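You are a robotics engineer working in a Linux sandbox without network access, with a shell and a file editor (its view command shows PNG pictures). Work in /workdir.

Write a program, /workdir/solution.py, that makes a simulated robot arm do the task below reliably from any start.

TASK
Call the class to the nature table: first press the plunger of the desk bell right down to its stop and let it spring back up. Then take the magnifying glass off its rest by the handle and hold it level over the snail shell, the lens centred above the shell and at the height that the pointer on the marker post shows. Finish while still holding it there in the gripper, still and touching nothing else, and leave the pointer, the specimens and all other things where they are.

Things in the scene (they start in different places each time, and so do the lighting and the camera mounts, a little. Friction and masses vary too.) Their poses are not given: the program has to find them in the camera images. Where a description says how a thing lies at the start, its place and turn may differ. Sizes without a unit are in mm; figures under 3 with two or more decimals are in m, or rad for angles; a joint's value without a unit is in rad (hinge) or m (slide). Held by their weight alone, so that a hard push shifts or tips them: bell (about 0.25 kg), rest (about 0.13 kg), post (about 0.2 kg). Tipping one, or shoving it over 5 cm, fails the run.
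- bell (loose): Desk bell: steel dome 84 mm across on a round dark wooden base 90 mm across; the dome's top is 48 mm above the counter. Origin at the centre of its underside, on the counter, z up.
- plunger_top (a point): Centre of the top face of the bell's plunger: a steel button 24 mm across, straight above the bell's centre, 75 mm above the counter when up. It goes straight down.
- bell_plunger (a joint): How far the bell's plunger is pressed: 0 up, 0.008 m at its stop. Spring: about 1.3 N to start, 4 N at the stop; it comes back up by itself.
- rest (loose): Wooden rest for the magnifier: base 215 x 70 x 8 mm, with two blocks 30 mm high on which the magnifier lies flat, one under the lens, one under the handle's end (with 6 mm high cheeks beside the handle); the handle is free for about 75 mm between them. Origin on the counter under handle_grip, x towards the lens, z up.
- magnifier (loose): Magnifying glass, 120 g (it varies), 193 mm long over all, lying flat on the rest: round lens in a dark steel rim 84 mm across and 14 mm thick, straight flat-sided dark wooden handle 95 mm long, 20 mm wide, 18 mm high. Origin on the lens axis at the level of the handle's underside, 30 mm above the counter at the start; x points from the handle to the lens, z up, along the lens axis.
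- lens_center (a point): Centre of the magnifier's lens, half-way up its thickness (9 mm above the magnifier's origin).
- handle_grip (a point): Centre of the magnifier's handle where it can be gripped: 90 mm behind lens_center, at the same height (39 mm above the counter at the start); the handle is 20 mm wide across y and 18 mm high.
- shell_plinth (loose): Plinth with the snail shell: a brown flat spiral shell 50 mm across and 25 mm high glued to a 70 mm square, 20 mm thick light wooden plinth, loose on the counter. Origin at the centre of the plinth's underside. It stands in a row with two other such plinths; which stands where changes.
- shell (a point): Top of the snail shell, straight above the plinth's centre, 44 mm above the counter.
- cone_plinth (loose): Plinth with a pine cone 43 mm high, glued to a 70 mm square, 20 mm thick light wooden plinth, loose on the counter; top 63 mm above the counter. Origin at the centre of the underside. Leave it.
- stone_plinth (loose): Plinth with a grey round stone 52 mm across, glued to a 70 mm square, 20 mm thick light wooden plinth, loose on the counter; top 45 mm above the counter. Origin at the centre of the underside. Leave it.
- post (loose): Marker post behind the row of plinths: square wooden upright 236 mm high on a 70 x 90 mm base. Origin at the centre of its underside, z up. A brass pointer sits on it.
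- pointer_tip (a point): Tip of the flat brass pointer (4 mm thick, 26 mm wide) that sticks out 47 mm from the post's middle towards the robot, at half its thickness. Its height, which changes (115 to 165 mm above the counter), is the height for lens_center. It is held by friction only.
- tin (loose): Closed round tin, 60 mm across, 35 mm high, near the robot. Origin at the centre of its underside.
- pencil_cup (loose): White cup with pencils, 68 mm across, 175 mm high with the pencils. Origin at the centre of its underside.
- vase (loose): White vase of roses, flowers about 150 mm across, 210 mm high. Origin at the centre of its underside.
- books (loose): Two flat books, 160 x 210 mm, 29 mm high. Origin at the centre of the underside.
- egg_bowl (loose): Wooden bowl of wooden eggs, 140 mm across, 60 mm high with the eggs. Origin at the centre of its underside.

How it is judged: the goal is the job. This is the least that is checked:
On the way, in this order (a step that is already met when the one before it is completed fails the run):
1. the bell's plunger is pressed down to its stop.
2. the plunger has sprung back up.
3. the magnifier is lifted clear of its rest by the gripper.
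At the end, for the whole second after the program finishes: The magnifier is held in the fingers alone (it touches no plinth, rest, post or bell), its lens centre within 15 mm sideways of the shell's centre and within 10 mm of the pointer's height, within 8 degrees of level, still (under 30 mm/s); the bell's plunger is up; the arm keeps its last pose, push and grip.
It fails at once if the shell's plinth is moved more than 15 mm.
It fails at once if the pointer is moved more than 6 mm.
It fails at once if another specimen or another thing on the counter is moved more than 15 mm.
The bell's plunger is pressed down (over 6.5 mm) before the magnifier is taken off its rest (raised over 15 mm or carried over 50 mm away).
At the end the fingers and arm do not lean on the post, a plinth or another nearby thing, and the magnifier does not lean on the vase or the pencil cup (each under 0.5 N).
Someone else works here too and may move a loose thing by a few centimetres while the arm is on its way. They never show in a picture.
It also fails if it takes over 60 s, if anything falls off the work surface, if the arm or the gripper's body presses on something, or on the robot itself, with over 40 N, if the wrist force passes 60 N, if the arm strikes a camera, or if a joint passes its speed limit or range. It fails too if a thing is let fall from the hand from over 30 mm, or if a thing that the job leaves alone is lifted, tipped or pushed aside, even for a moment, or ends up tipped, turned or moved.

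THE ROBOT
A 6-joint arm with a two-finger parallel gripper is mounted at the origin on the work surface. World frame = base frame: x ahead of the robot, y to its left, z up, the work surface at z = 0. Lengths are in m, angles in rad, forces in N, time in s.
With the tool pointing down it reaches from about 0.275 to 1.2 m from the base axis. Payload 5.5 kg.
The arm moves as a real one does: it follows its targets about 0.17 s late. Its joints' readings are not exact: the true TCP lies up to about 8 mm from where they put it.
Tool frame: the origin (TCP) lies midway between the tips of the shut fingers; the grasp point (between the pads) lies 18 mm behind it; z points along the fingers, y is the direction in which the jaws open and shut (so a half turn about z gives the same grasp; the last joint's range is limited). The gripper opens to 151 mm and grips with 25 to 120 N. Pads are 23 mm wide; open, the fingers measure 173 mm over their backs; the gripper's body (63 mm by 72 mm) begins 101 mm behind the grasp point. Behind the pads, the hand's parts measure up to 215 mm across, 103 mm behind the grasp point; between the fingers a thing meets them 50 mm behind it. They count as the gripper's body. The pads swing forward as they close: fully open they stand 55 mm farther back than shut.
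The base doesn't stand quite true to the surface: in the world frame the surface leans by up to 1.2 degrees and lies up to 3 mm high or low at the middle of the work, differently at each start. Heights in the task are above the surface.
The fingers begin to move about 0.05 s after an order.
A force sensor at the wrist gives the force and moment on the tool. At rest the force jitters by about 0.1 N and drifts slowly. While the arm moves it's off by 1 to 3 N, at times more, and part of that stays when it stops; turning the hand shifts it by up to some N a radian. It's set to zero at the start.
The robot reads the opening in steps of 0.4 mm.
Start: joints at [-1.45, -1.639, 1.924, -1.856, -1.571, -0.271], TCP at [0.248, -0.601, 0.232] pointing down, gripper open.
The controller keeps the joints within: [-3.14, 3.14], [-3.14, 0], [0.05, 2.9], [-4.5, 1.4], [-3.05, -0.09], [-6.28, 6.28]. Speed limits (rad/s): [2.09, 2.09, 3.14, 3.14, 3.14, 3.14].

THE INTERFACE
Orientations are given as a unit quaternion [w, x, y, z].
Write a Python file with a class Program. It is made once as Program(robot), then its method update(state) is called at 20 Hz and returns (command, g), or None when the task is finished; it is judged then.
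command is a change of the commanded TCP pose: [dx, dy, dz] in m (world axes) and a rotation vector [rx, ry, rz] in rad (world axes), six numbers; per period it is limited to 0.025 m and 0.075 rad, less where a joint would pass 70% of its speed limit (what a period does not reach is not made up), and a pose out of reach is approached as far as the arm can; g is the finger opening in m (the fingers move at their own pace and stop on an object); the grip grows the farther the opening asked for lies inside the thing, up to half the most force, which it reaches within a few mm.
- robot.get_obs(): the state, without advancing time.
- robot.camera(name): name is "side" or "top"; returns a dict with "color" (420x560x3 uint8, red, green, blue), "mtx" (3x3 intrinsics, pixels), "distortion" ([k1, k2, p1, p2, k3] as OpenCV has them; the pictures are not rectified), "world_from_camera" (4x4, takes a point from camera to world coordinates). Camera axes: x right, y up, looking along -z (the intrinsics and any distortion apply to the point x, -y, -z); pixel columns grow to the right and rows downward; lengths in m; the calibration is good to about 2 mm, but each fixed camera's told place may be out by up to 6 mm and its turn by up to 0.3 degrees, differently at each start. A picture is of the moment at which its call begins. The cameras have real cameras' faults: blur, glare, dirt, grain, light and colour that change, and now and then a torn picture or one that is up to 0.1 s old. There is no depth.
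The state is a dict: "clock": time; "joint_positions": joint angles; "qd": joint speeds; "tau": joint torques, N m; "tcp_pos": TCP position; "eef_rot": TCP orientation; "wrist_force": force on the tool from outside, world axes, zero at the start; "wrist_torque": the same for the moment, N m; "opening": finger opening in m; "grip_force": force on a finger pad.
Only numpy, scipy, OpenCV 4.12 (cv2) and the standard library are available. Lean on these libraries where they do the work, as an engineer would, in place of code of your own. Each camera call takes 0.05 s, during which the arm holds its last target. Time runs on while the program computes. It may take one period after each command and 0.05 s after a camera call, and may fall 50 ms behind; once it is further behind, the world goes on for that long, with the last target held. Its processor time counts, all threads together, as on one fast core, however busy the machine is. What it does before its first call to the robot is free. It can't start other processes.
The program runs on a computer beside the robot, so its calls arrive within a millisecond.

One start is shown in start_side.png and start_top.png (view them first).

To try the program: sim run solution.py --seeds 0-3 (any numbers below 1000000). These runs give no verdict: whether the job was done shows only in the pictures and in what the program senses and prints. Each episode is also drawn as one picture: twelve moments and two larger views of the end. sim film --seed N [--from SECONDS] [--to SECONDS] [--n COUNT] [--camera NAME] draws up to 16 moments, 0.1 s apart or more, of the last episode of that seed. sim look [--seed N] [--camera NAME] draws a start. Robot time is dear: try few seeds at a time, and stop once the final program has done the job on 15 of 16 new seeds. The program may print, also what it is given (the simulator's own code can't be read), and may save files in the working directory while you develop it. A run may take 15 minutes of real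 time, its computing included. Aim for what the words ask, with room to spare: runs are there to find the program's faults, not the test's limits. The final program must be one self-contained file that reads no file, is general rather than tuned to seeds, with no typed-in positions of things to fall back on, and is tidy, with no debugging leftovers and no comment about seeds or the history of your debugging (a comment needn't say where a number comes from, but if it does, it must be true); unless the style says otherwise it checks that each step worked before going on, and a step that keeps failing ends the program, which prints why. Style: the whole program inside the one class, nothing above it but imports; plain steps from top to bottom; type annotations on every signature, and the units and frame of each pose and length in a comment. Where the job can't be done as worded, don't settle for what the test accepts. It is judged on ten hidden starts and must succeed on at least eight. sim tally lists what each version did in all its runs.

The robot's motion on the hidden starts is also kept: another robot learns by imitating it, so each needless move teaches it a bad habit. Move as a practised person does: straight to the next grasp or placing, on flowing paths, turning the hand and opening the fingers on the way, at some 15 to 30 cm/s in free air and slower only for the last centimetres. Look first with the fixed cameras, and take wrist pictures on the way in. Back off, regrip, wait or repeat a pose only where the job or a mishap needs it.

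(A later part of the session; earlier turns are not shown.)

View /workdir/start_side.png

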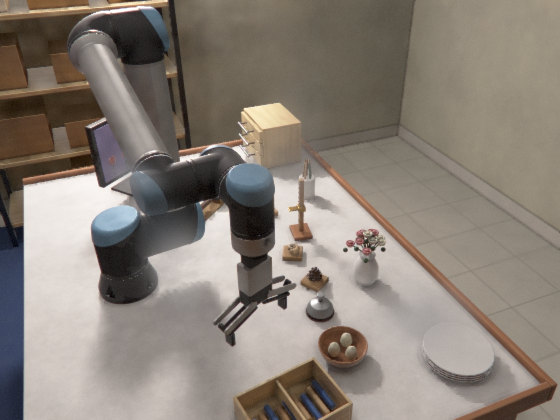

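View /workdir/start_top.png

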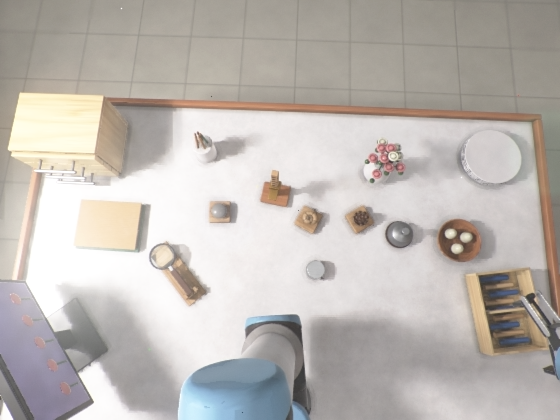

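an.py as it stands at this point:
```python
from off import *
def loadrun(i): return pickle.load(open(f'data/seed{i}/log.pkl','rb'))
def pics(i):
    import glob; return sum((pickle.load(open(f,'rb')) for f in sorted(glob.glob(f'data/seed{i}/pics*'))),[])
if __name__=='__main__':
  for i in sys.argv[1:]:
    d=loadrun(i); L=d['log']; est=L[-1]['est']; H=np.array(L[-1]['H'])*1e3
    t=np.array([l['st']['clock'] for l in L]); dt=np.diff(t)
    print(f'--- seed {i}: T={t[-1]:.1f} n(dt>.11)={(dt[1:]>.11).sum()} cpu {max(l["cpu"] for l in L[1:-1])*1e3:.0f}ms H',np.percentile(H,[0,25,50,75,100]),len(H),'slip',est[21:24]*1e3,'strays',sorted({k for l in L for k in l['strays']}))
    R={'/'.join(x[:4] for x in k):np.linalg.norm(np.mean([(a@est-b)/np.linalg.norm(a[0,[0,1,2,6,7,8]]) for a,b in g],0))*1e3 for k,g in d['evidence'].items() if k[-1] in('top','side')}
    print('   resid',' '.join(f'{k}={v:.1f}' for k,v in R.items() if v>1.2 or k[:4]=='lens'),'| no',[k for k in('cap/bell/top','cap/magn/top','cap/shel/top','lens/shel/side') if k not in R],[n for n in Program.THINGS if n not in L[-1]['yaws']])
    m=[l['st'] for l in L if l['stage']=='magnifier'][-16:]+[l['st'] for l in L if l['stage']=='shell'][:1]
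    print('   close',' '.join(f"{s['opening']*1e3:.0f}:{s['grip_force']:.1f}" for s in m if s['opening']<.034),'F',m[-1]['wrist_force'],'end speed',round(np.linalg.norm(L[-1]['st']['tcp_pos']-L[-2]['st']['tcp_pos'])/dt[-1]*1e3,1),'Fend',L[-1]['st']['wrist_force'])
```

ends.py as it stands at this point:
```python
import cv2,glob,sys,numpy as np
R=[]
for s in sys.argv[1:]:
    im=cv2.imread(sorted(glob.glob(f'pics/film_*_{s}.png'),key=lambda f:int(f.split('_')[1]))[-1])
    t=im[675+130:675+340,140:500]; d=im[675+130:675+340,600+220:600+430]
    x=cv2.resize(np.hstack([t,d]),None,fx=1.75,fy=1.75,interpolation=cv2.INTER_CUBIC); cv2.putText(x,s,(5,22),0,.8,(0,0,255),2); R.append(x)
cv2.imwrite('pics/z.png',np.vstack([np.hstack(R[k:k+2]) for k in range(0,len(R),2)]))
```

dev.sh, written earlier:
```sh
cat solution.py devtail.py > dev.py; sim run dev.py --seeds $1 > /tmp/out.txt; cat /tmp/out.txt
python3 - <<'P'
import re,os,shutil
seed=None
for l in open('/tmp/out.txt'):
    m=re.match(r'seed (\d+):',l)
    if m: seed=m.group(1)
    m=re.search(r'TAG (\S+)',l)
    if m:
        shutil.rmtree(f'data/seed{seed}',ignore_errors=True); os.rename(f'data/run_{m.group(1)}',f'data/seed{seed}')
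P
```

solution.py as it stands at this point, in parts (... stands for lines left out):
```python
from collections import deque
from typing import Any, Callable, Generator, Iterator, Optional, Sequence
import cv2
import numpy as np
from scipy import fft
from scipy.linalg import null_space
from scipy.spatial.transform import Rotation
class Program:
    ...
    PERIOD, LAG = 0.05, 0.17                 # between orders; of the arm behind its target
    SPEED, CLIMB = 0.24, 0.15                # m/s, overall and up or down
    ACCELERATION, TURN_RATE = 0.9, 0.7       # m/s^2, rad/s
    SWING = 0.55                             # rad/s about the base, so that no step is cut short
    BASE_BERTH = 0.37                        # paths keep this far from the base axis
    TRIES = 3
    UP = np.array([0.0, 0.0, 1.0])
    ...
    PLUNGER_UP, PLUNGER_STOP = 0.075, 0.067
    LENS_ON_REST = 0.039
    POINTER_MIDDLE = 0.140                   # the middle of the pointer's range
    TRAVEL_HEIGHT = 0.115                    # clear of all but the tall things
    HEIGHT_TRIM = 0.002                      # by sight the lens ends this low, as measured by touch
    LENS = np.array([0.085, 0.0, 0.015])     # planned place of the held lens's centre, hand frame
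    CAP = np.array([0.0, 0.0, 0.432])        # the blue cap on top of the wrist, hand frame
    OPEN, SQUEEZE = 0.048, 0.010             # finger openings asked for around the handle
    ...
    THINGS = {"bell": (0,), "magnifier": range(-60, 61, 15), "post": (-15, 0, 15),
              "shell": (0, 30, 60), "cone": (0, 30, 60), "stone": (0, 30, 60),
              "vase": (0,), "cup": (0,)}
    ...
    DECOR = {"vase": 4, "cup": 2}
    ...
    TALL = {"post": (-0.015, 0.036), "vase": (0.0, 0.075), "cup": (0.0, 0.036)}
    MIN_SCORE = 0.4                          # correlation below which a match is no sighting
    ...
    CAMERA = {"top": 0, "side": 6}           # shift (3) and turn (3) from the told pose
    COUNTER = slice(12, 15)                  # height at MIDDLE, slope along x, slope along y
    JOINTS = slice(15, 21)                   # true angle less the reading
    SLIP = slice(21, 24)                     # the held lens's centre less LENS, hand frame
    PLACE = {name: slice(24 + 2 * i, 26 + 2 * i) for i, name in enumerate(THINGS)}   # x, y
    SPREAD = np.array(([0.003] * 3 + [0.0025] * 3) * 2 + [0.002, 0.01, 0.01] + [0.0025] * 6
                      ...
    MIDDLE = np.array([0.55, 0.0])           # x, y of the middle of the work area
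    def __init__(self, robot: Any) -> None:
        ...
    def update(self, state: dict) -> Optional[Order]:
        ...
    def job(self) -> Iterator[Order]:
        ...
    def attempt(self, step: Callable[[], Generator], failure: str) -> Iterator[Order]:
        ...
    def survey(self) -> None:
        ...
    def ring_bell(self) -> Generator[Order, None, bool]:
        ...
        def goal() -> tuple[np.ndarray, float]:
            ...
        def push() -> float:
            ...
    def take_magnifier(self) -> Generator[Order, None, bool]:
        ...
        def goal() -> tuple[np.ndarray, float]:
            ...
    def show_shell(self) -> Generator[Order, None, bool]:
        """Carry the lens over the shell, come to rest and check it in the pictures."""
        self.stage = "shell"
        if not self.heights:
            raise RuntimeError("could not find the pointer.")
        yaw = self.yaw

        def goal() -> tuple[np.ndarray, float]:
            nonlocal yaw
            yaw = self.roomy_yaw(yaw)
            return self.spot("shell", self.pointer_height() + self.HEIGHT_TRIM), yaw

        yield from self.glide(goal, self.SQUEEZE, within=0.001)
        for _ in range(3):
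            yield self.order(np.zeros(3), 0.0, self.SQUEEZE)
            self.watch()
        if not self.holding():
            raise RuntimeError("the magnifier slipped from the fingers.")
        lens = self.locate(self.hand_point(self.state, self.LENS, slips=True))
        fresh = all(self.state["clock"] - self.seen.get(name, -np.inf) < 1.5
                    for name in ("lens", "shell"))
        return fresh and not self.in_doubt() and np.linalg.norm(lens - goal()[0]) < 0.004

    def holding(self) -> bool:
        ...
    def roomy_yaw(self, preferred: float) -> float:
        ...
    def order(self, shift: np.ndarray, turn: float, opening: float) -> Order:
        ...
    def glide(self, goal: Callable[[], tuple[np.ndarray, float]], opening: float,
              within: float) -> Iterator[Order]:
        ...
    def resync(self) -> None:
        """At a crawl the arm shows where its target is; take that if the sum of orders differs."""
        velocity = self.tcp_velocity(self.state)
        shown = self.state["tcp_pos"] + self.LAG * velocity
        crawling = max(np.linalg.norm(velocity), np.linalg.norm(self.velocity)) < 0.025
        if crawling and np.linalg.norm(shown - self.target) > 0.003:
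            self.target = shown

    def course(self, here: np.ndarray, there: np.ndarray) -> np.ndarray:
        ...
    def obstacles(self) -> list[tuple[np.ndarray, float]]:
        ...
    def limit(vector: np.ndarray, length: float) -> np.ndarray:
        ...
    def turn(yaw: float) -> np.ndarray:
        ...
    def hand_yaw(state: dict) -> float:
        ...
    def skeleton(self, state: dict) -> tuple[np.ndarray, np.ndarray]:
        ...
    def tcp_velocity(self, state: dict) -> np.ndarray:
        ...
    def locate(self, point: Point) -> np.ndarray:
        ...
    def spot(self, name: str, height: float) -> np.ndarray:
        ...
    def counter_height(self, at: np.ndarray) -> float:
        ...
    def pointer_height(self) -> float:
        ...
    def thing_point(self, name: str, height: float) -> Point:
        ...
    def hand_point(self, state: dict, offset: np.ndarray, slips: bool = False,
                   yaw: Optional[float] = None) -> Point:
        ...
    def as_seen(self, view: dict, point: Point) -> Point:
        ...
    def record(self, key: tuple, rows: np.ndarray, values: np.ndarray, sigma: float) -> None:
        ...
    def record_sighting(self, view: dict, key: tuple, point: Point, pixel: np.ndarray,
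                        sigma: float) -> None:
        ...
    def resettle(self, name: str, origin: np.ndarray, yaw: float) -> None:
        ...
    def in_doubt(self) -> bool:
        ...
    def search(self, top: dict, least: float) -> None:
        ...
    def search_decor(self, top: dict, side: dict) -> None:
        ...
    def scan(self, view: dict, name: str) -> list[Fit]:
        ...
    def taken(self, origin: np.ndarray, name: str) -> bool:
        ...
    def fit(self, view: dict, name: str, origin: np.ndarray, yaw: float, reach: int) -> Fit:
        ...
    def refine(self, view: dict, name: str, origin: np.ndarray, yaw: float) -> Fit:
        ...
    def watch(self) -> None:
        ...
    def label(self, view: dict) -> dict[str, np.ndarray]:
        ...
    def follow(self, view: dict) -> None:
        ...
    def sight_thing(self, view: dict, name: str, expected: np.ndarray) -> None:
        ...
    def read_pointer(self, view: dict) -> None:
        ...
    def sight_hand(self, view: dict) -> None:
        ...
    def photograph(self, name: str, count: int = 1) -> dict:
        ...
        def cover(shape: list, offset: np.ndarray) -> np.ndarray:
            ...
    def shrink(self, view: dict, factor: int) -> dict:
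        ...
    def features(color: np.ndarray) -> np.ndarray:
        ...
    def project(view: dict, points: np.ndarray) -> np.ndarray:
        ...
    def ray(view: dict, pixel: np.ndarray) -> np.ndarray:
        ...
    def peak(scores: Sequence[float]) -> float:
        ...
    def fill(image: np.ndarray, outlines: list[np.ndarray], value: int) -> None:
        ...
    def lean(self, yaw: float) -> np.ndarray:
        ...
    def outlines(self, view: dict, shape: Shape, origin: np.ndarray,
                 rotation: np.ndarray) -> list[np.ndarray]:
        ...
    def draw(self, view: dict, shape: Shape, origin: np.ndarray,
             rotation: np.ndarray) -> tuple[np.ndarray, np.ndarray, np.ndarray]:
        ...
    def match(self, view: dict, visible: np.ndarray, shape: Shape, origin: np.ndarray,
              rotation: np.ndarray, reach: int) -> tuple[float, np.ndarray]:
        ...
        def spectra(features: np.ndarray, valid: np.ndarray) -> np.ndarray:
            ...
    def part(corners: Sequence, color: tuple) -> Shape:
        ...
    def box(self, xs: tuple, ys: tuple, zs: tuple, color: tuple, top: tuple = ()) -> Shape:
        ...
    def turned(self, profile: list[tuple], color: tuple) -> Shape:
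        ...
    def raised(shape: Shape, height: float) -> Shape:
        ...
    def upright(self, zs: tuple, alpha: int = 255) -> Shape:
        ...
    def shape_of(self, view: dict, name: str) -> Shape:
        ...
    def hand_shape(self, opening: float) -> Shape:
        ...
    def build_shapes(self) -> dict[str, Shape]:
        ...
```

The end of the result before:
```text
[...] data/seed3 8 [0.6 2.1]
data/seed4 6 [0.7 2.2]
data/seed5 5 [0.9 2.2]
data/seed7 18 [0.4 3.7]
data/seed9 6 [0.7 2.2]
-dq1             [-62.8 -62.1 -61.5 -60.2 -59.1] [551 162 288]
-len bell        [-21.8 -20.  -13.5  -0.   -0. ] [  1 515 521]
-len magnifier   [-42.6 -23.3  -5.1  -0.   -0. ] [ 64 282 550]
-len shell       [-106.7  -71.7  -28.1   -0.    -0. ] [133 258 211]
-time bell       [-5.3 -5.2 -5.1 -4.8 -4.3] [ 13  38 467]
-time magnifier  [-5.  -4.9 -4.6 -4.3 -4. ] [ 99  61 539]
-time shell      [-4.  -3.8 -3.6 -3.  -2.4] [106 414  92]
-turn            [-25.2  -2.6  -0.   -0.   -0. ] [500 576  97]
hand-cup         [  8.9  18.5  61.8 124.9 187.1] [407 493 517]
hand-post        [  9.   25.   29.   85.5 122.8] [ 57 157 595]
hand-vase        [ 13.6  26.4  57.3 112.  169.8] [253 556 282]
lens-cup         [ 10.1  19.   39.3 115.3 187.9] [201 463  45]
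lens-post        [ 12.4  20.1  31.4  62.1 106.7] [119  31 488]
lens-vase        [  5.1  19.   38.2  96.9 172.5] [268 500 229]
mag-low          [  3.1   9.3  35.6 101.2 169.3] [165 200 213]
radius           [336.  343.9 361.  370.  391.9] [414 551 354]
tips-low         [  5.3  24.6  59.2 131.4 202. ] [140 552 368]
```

```bash
cd /workdir; sed -i 's/np.linalg.norm(shown - self.target) > 0.003/np.linalg.norm(shown - self.target) > 0.004/; s/np.linalg.norm(lens - goal()\[0\]) < 0.004/np.linalg.norm(lens - goal()[0]) < 0.005/' solution.py; bash dev.sh 1007 | grep -v drawn; python3 an.py 1007; sim run solution.py --seeds 2001-2006 | grep -v drawn; python3 ends.py 2001 2002 2003 2004 2005 2006
```

View /workdir/pics/z.png

```text
seed 1007: ran (17.09 s, 0.44 s of it while the program computed)
  peaks (forces smoothed over 0.04 s; joint_speed as a share of its limit): {'wrist_N': 11.27, 'joint_speed': 0.32}; upsets: ['bell was moved 19 mm at 4.4 s']
  printed:
    bell 0.0; MOVED bell t=5.14 stage bell by [ 8. 18.] 0 tcp dist 0.11
    magnifier 7.59; shell 12.64; Holding the lens over the shell, 126 mm up.
    TAG 328768
1 run
--- seed 1007: T=15.7 n(dt>.11)=0 cpu 111ms H [124.3 125.5 125.8 125.9 126.5] 38 slip [ 0.5 -0.1 -1.4] strays ['bell']
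   resid cap/bell/top=2.7 cap/shel/top=1.5 lens/shel/top=1.3 lens/shel/side=0.4 | no [] []
   close 31:0.0 27:0.0 23:0.0 19:18.7 17:59.6 F [-0.1 -0.   7.5] end speed 1.7 Fend [ 0.2 -0.2 -1.2]
seed 2001: ran (15.52 s, 0.57 s of it while the program computed)
  peaks (forces smoothed over 0.04 s; joint_speed as a share of its limit): {'wrist_N': 15.07, 'joint_speed': 0.29}
  printed:
    Holding the lens over the shell, 126 mm up.
seed 2002: ran (14.81 s, 0.51 s of it while the program computed)
  peaks (forces smoothed over 0.04 s; joint_speed as a share of its limit): {'wrist_N': 10.56, 'joint_speed': 0.29}
  printed:
    Holding the lens over the shell, 150 mm up.
seed 2003: ran (15.57 s, 0.57 s of it while the program computed)
  peaks (forces smoothed over 0.04 s; joint_speed as a share of its limit): {'wrist_N': 12.09, 'joint_speed': 0.31}
  printed:
    Holding the lens over the shell, 115 mm up.
seed 2004: ran (14.56 s, 0.36 s of it while the program computed)
  peaks (forces smoothed over 0.04 s; joint_speed as a share of its limit): {'wrist_N': 12.43, 'joint_speed': 0.29}; upsets: ['bell was moved 35 mm at 4.0 s']
  printed:
    Holding the lens over the shell, 142 mm up.
seed 2005: ran (12.1 s, 0.35 s of it while the program computed)
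  peaks (forces smoothed over 0.04 s; joint_speed as a share of its limit): {'wrist_N': 14.69, 'joint_speed': 0.29}; upsets: ['bell was moved 27 mm at 2.3 s']
  printed:
    Holding the lens over the shell, 158 mm up.
seed 2006: ran (12.33 s, 0.48 s of it while the program computed)
  peaks (forces smoothed over 0.04 s; joint_speed as a share of its limit): {'wrist_N': 11.72, 'joint_speed': 0.24}; upsets: ['bell was moved 24 mm at 2.0 s']
  printed:
    Holding the lens over the shell, 153 mm up.
6 run
```

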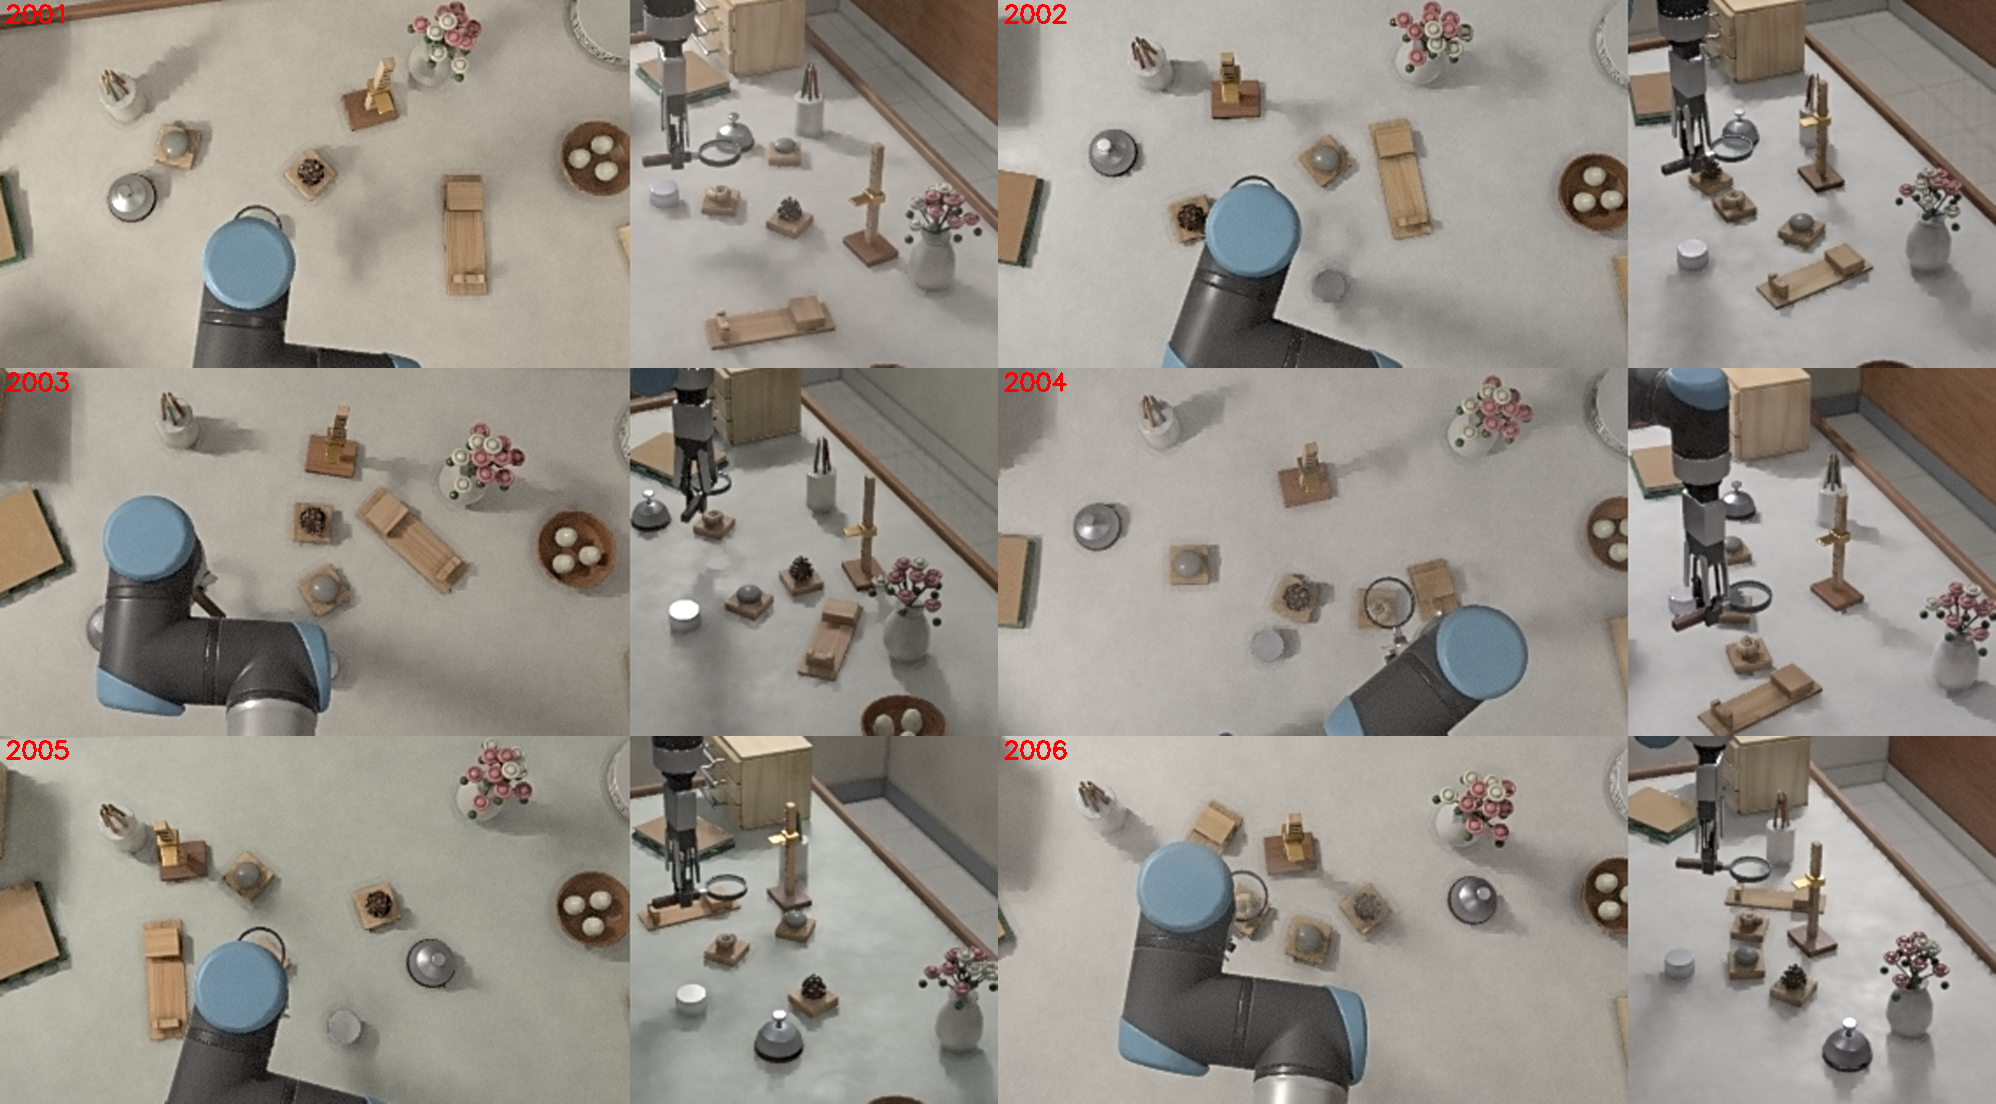

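```bash
cd /workdir; sim run solution.py --seeds 2007-2011 | grep -v drawn; sim run solution.py --seeds 2012-2016 | grep -v drawn; python3 ends.py $(seq 2007 2016)
```

View /workdir/pics/z.png

```text
seed 2007: ran (13.72 s, 0.38 s of it while the program computed)
  peaks (forces smoothed over 0.04 s; joint_speed as a share of its limit): {'wrist_N': 13.53, 'joint_speed': 0.34}; upsets: ['bell was moved 34 mm at 3.9 s']
  printed:
    Holding the lens over the shell, 140 mm up.
seed 2008: ran (16.9 s, 0.35 s of it while the program computed)
  peaks (forces smoothed over 0.04 s; joint_speed as a share of its limit): {'wrist_N': 10.43, 'joint_speed': 0.3}
  printed:
    Holding the lens over the shell, 164 mm up.
seed 2009: ran (11.97 s, 0.27 s of it while the program computed)
  peaks (forces smoothed over 0.04 s; joint_speed as a share of its limit): {'wrist_N': 12.26, 'joint_speed': 0.31}; upsets: ['bell was moved 31 mm at 1.5 s']
  printed:
    Holding the lens over the shell, 164 mm up.
seed 2010: ran (13.24 s, 0.34 s of it while the program computed)
  peaks (forces smoothed over 0.04 s; joint_speed as a share of its limit): {'wrist_N': 11.31, 'joint_speed': 0.23}
  printed:
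    Holding the lens over the shell, 114 mm up.
seed 2011: ran (16.56 s, 0.51 s of it while the program computed)
  peaks (forces smoothed over 0.04 s; joint_speed as a share of its limit): {'wrist_N': 13.28, 'joint_speed': 0.31}; upsets: ['bell was moved 30 mm at 4.8 s']
  printed:
    Holding the lens over the shell, 137 mm up.
5 run
seed 2012: ran (12.63 s, 0.53 s of it while the program computed)
  peaks (forces smoothed over 0.04 s; joint_speed as a share of its limit): {'wrist_N': 10.98, 'joint_speed': 0.25}
  printed:
    Holding the lens over the shell, 115 mm up.
seed 2013: ran (14.82 s, 0.42 s of it while the program computed)
  peaks (forces smoothed over 0.04 s; joint_speed as a share of its limit): {'wrist_N': 10.06, 'joint_speed': 0.29}; upsets: ['bell was moved 24 mm at 4.0 s']
  printed:
    Holding the lens over the shell, 122 mm up.
seed 2014: ran (13.82 s, 0.47 s of it while the program computed)
  peaks (forces smoothed over 0.04 s; joint_speed as a share of its limit): {'wrist_N': 13.2, 'joint_speed': 0.31}; upsets: ['bell was moved 28 mm at 2.1 s']
  printed:
    Holding the lens over the shell, 146 mm up.
seed 2015: ran (16.04 s, 0.39 s of it while the program computed)
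  peaks (forces smoothed over 0.04 s; joint_speed as a share of its limit): {'wrist_N': 11.94, 'joint_speed': 0.31}; upsets: ['bell was moved 31 mm at 4.5 s']
  printed:
    Holding the lens over the shell, 144 mm up.
seed 2016: ran (14.71 s, 0.51 s of it while the program computed)
  peaks (forces smoothed over 0.04 s; joint_speed as a share of its limit): {'wrist_N': 11.25, 'joint_speed': 0.31}; upsets: ['bell was moved 34 mm at 4.2 s']
  printed:
    Holding the lens over the shell, 139 mm up.
5 run
```

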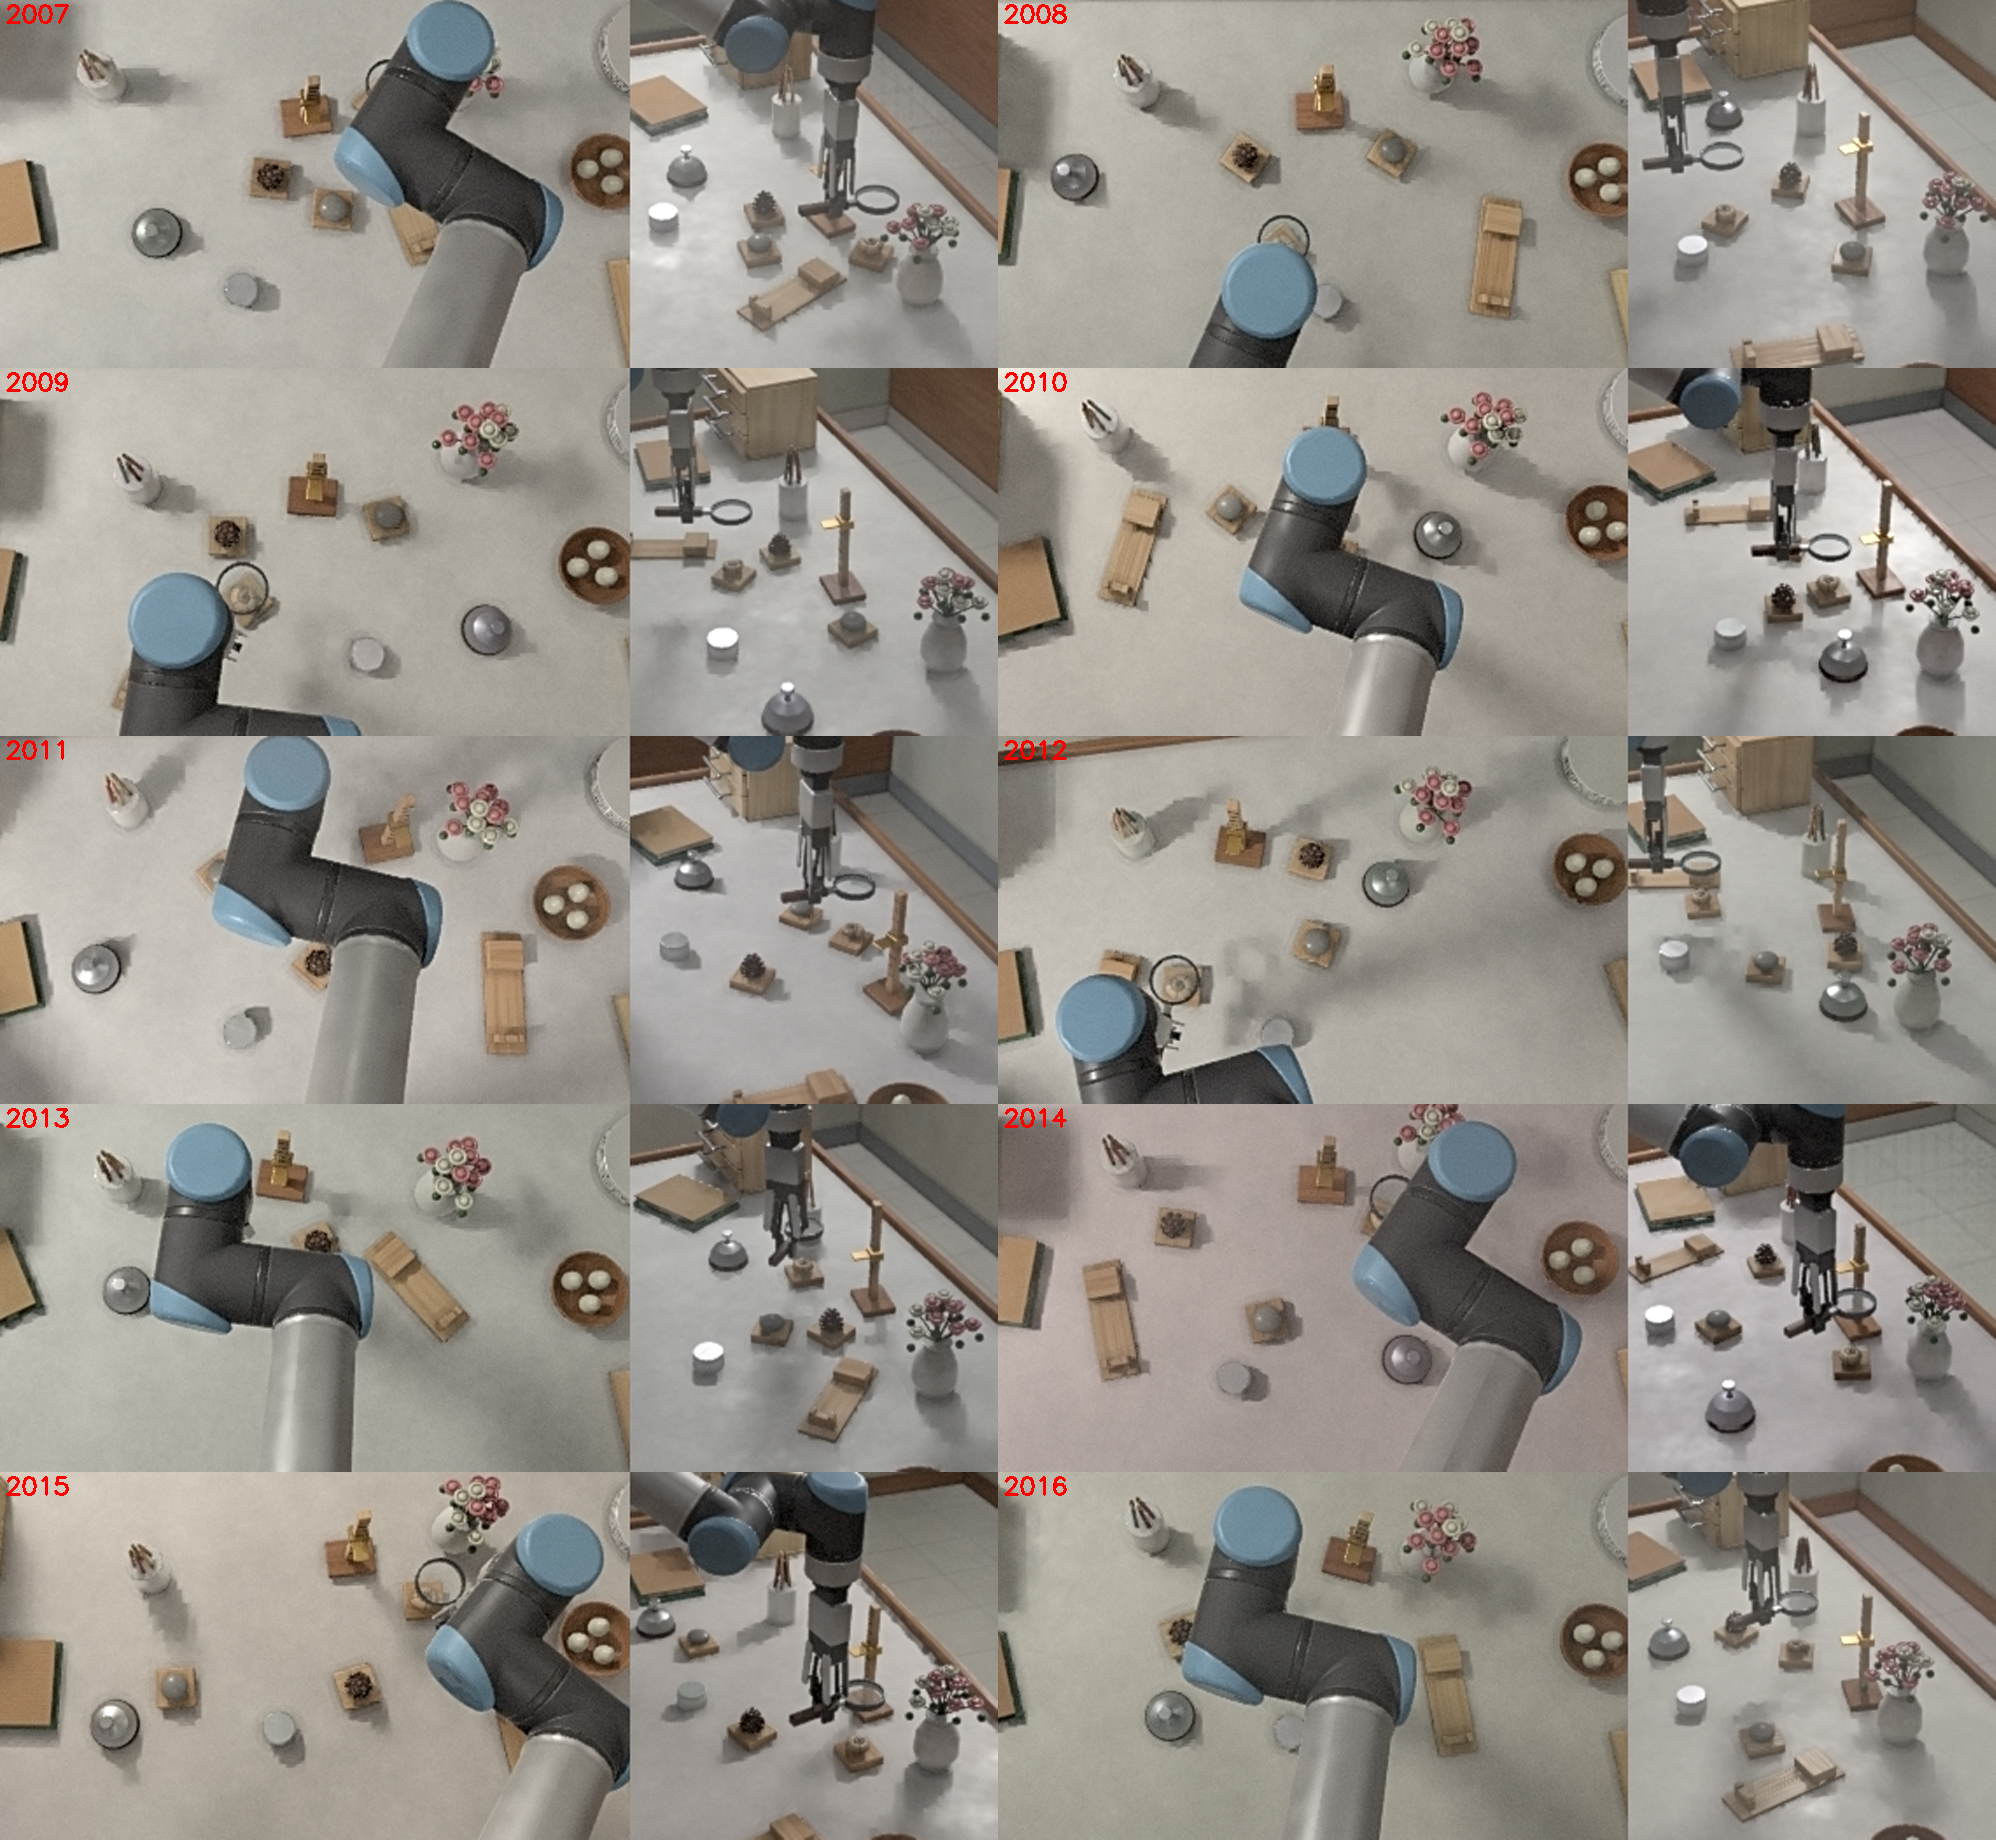

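```bash
cd /workdir; sim film --seed 2007 --from 9.5 --n 6 --camera side; sim tally solution.py; python3 - <<'E'
import cv2,glob,numpy as np
R=[]
for s in (2003,2007,2011,2013,2014,2015):
    im=cv2.imread(sorted(glob.glob(f'pics/film_*_{s}.png'))[0]); a=im[60:190,110:230]; b=im[450+60:450+190,900+110:900+230]
    g=lambda x:cv2.cvtColor(x,cv2.COLOR_BGR2GRAY); a,b=g(a),g(b)
    R.append(cv2.resize(np.dstack([a,b,b]),None,fx=5,fy=5,interpolation=cv2.INTER_CUBIC))
cv2.imwrite('pics/z.png',np.vstack([np.hstack(R[:3]),np.hstack(R[3:])]))
E
wc -l solution.py; grep -n -i -E "seed|debug|open\(|pickle" solution.py; head -10 solution.py
```

View /workdir/pics/z.png

```text
picture: /workdir/pics/part_0_2007.png
version 1, cap.py: 2 runs, on seeds 0-1; peak wrist force 0 N, highest fall 0 mm, largest shift of a thing to be left alone 0 mm
version 2, cap.py: 16 runs, on seeds 2-17; peak wrist force 0 N, highest fall 0 mm, largest shift of a thing to be left alone 0 mm
version 3, probe.py: 2 runs, on seeds 7,10; peak wrist force 24 N, highest fall 0 mm, largest shift of a thing to be left alone 0 mm
version 4, dev.py: 4 runs, on seeds 2,7,11,17; peak wrist force 12 N, highest fall 0 mm, largest shift of a thing to be left alone 0 mm
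version 5, dev.py: 4 runs, on seeds 0,4-5,13; peak wrist force 13 N, highest fall 0 mm, largest shift of a thing to be left alone 0 mm
version 6, dev.py: 4 runs, on seeds 3,9-10,16; peak wrist force 14 N, highest fall 0 mm, largest shift of a thing to be left alone 0 mm
version 7, solution.py: 10 runs, on seeds 1001-1010; peak wrist force 14 N, highest fall 0 mm, largest shift of a thing to be left alone 0 mm
version 8, dev.py: 1 runs, on seeds 1007; peak wrist force 11 N, highest fall 0 mm, largest shift of a thing to be left alone 0 mm
version 9, dev.py: 1 runs, on seeds 1007; peak wrist force 11 N, highest fall 0 mm, largest shift of a thing to be left alone 0 mm
version 10, solution.py as it stands: 16 runs, on seeds 2001-2016; peak wrist force 15 N, highest fall 0 mm, largest shift of a thing to be left alone 0 mm
761 solution.py
from collections import deque
from typing import Any, Callable, Generator, Iterator, Optional, Sequence

import cv2
import numpy as np
from scipy import fft
from scipy.linalg import null_space
from scipy.spatial.transform import Rotation
```

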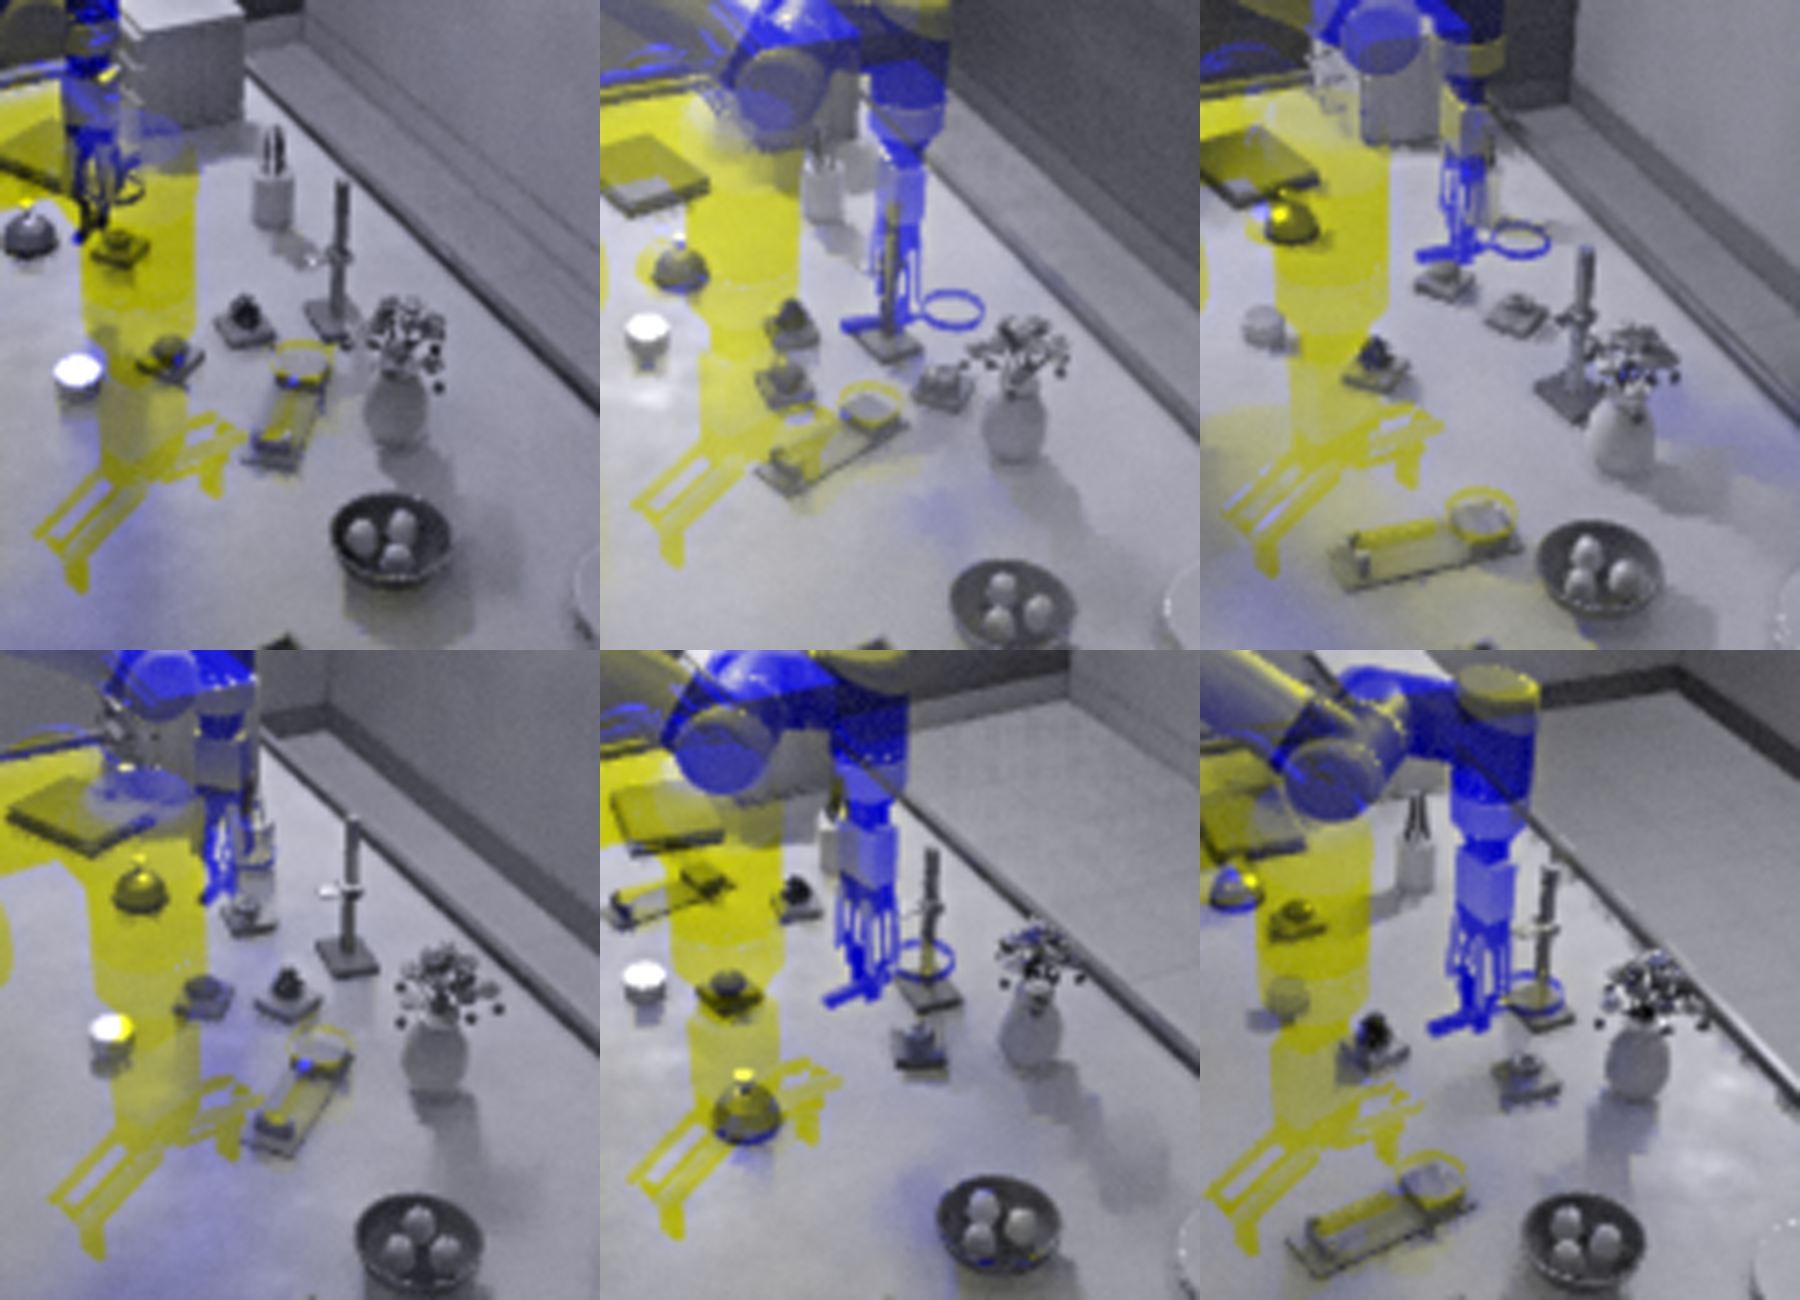

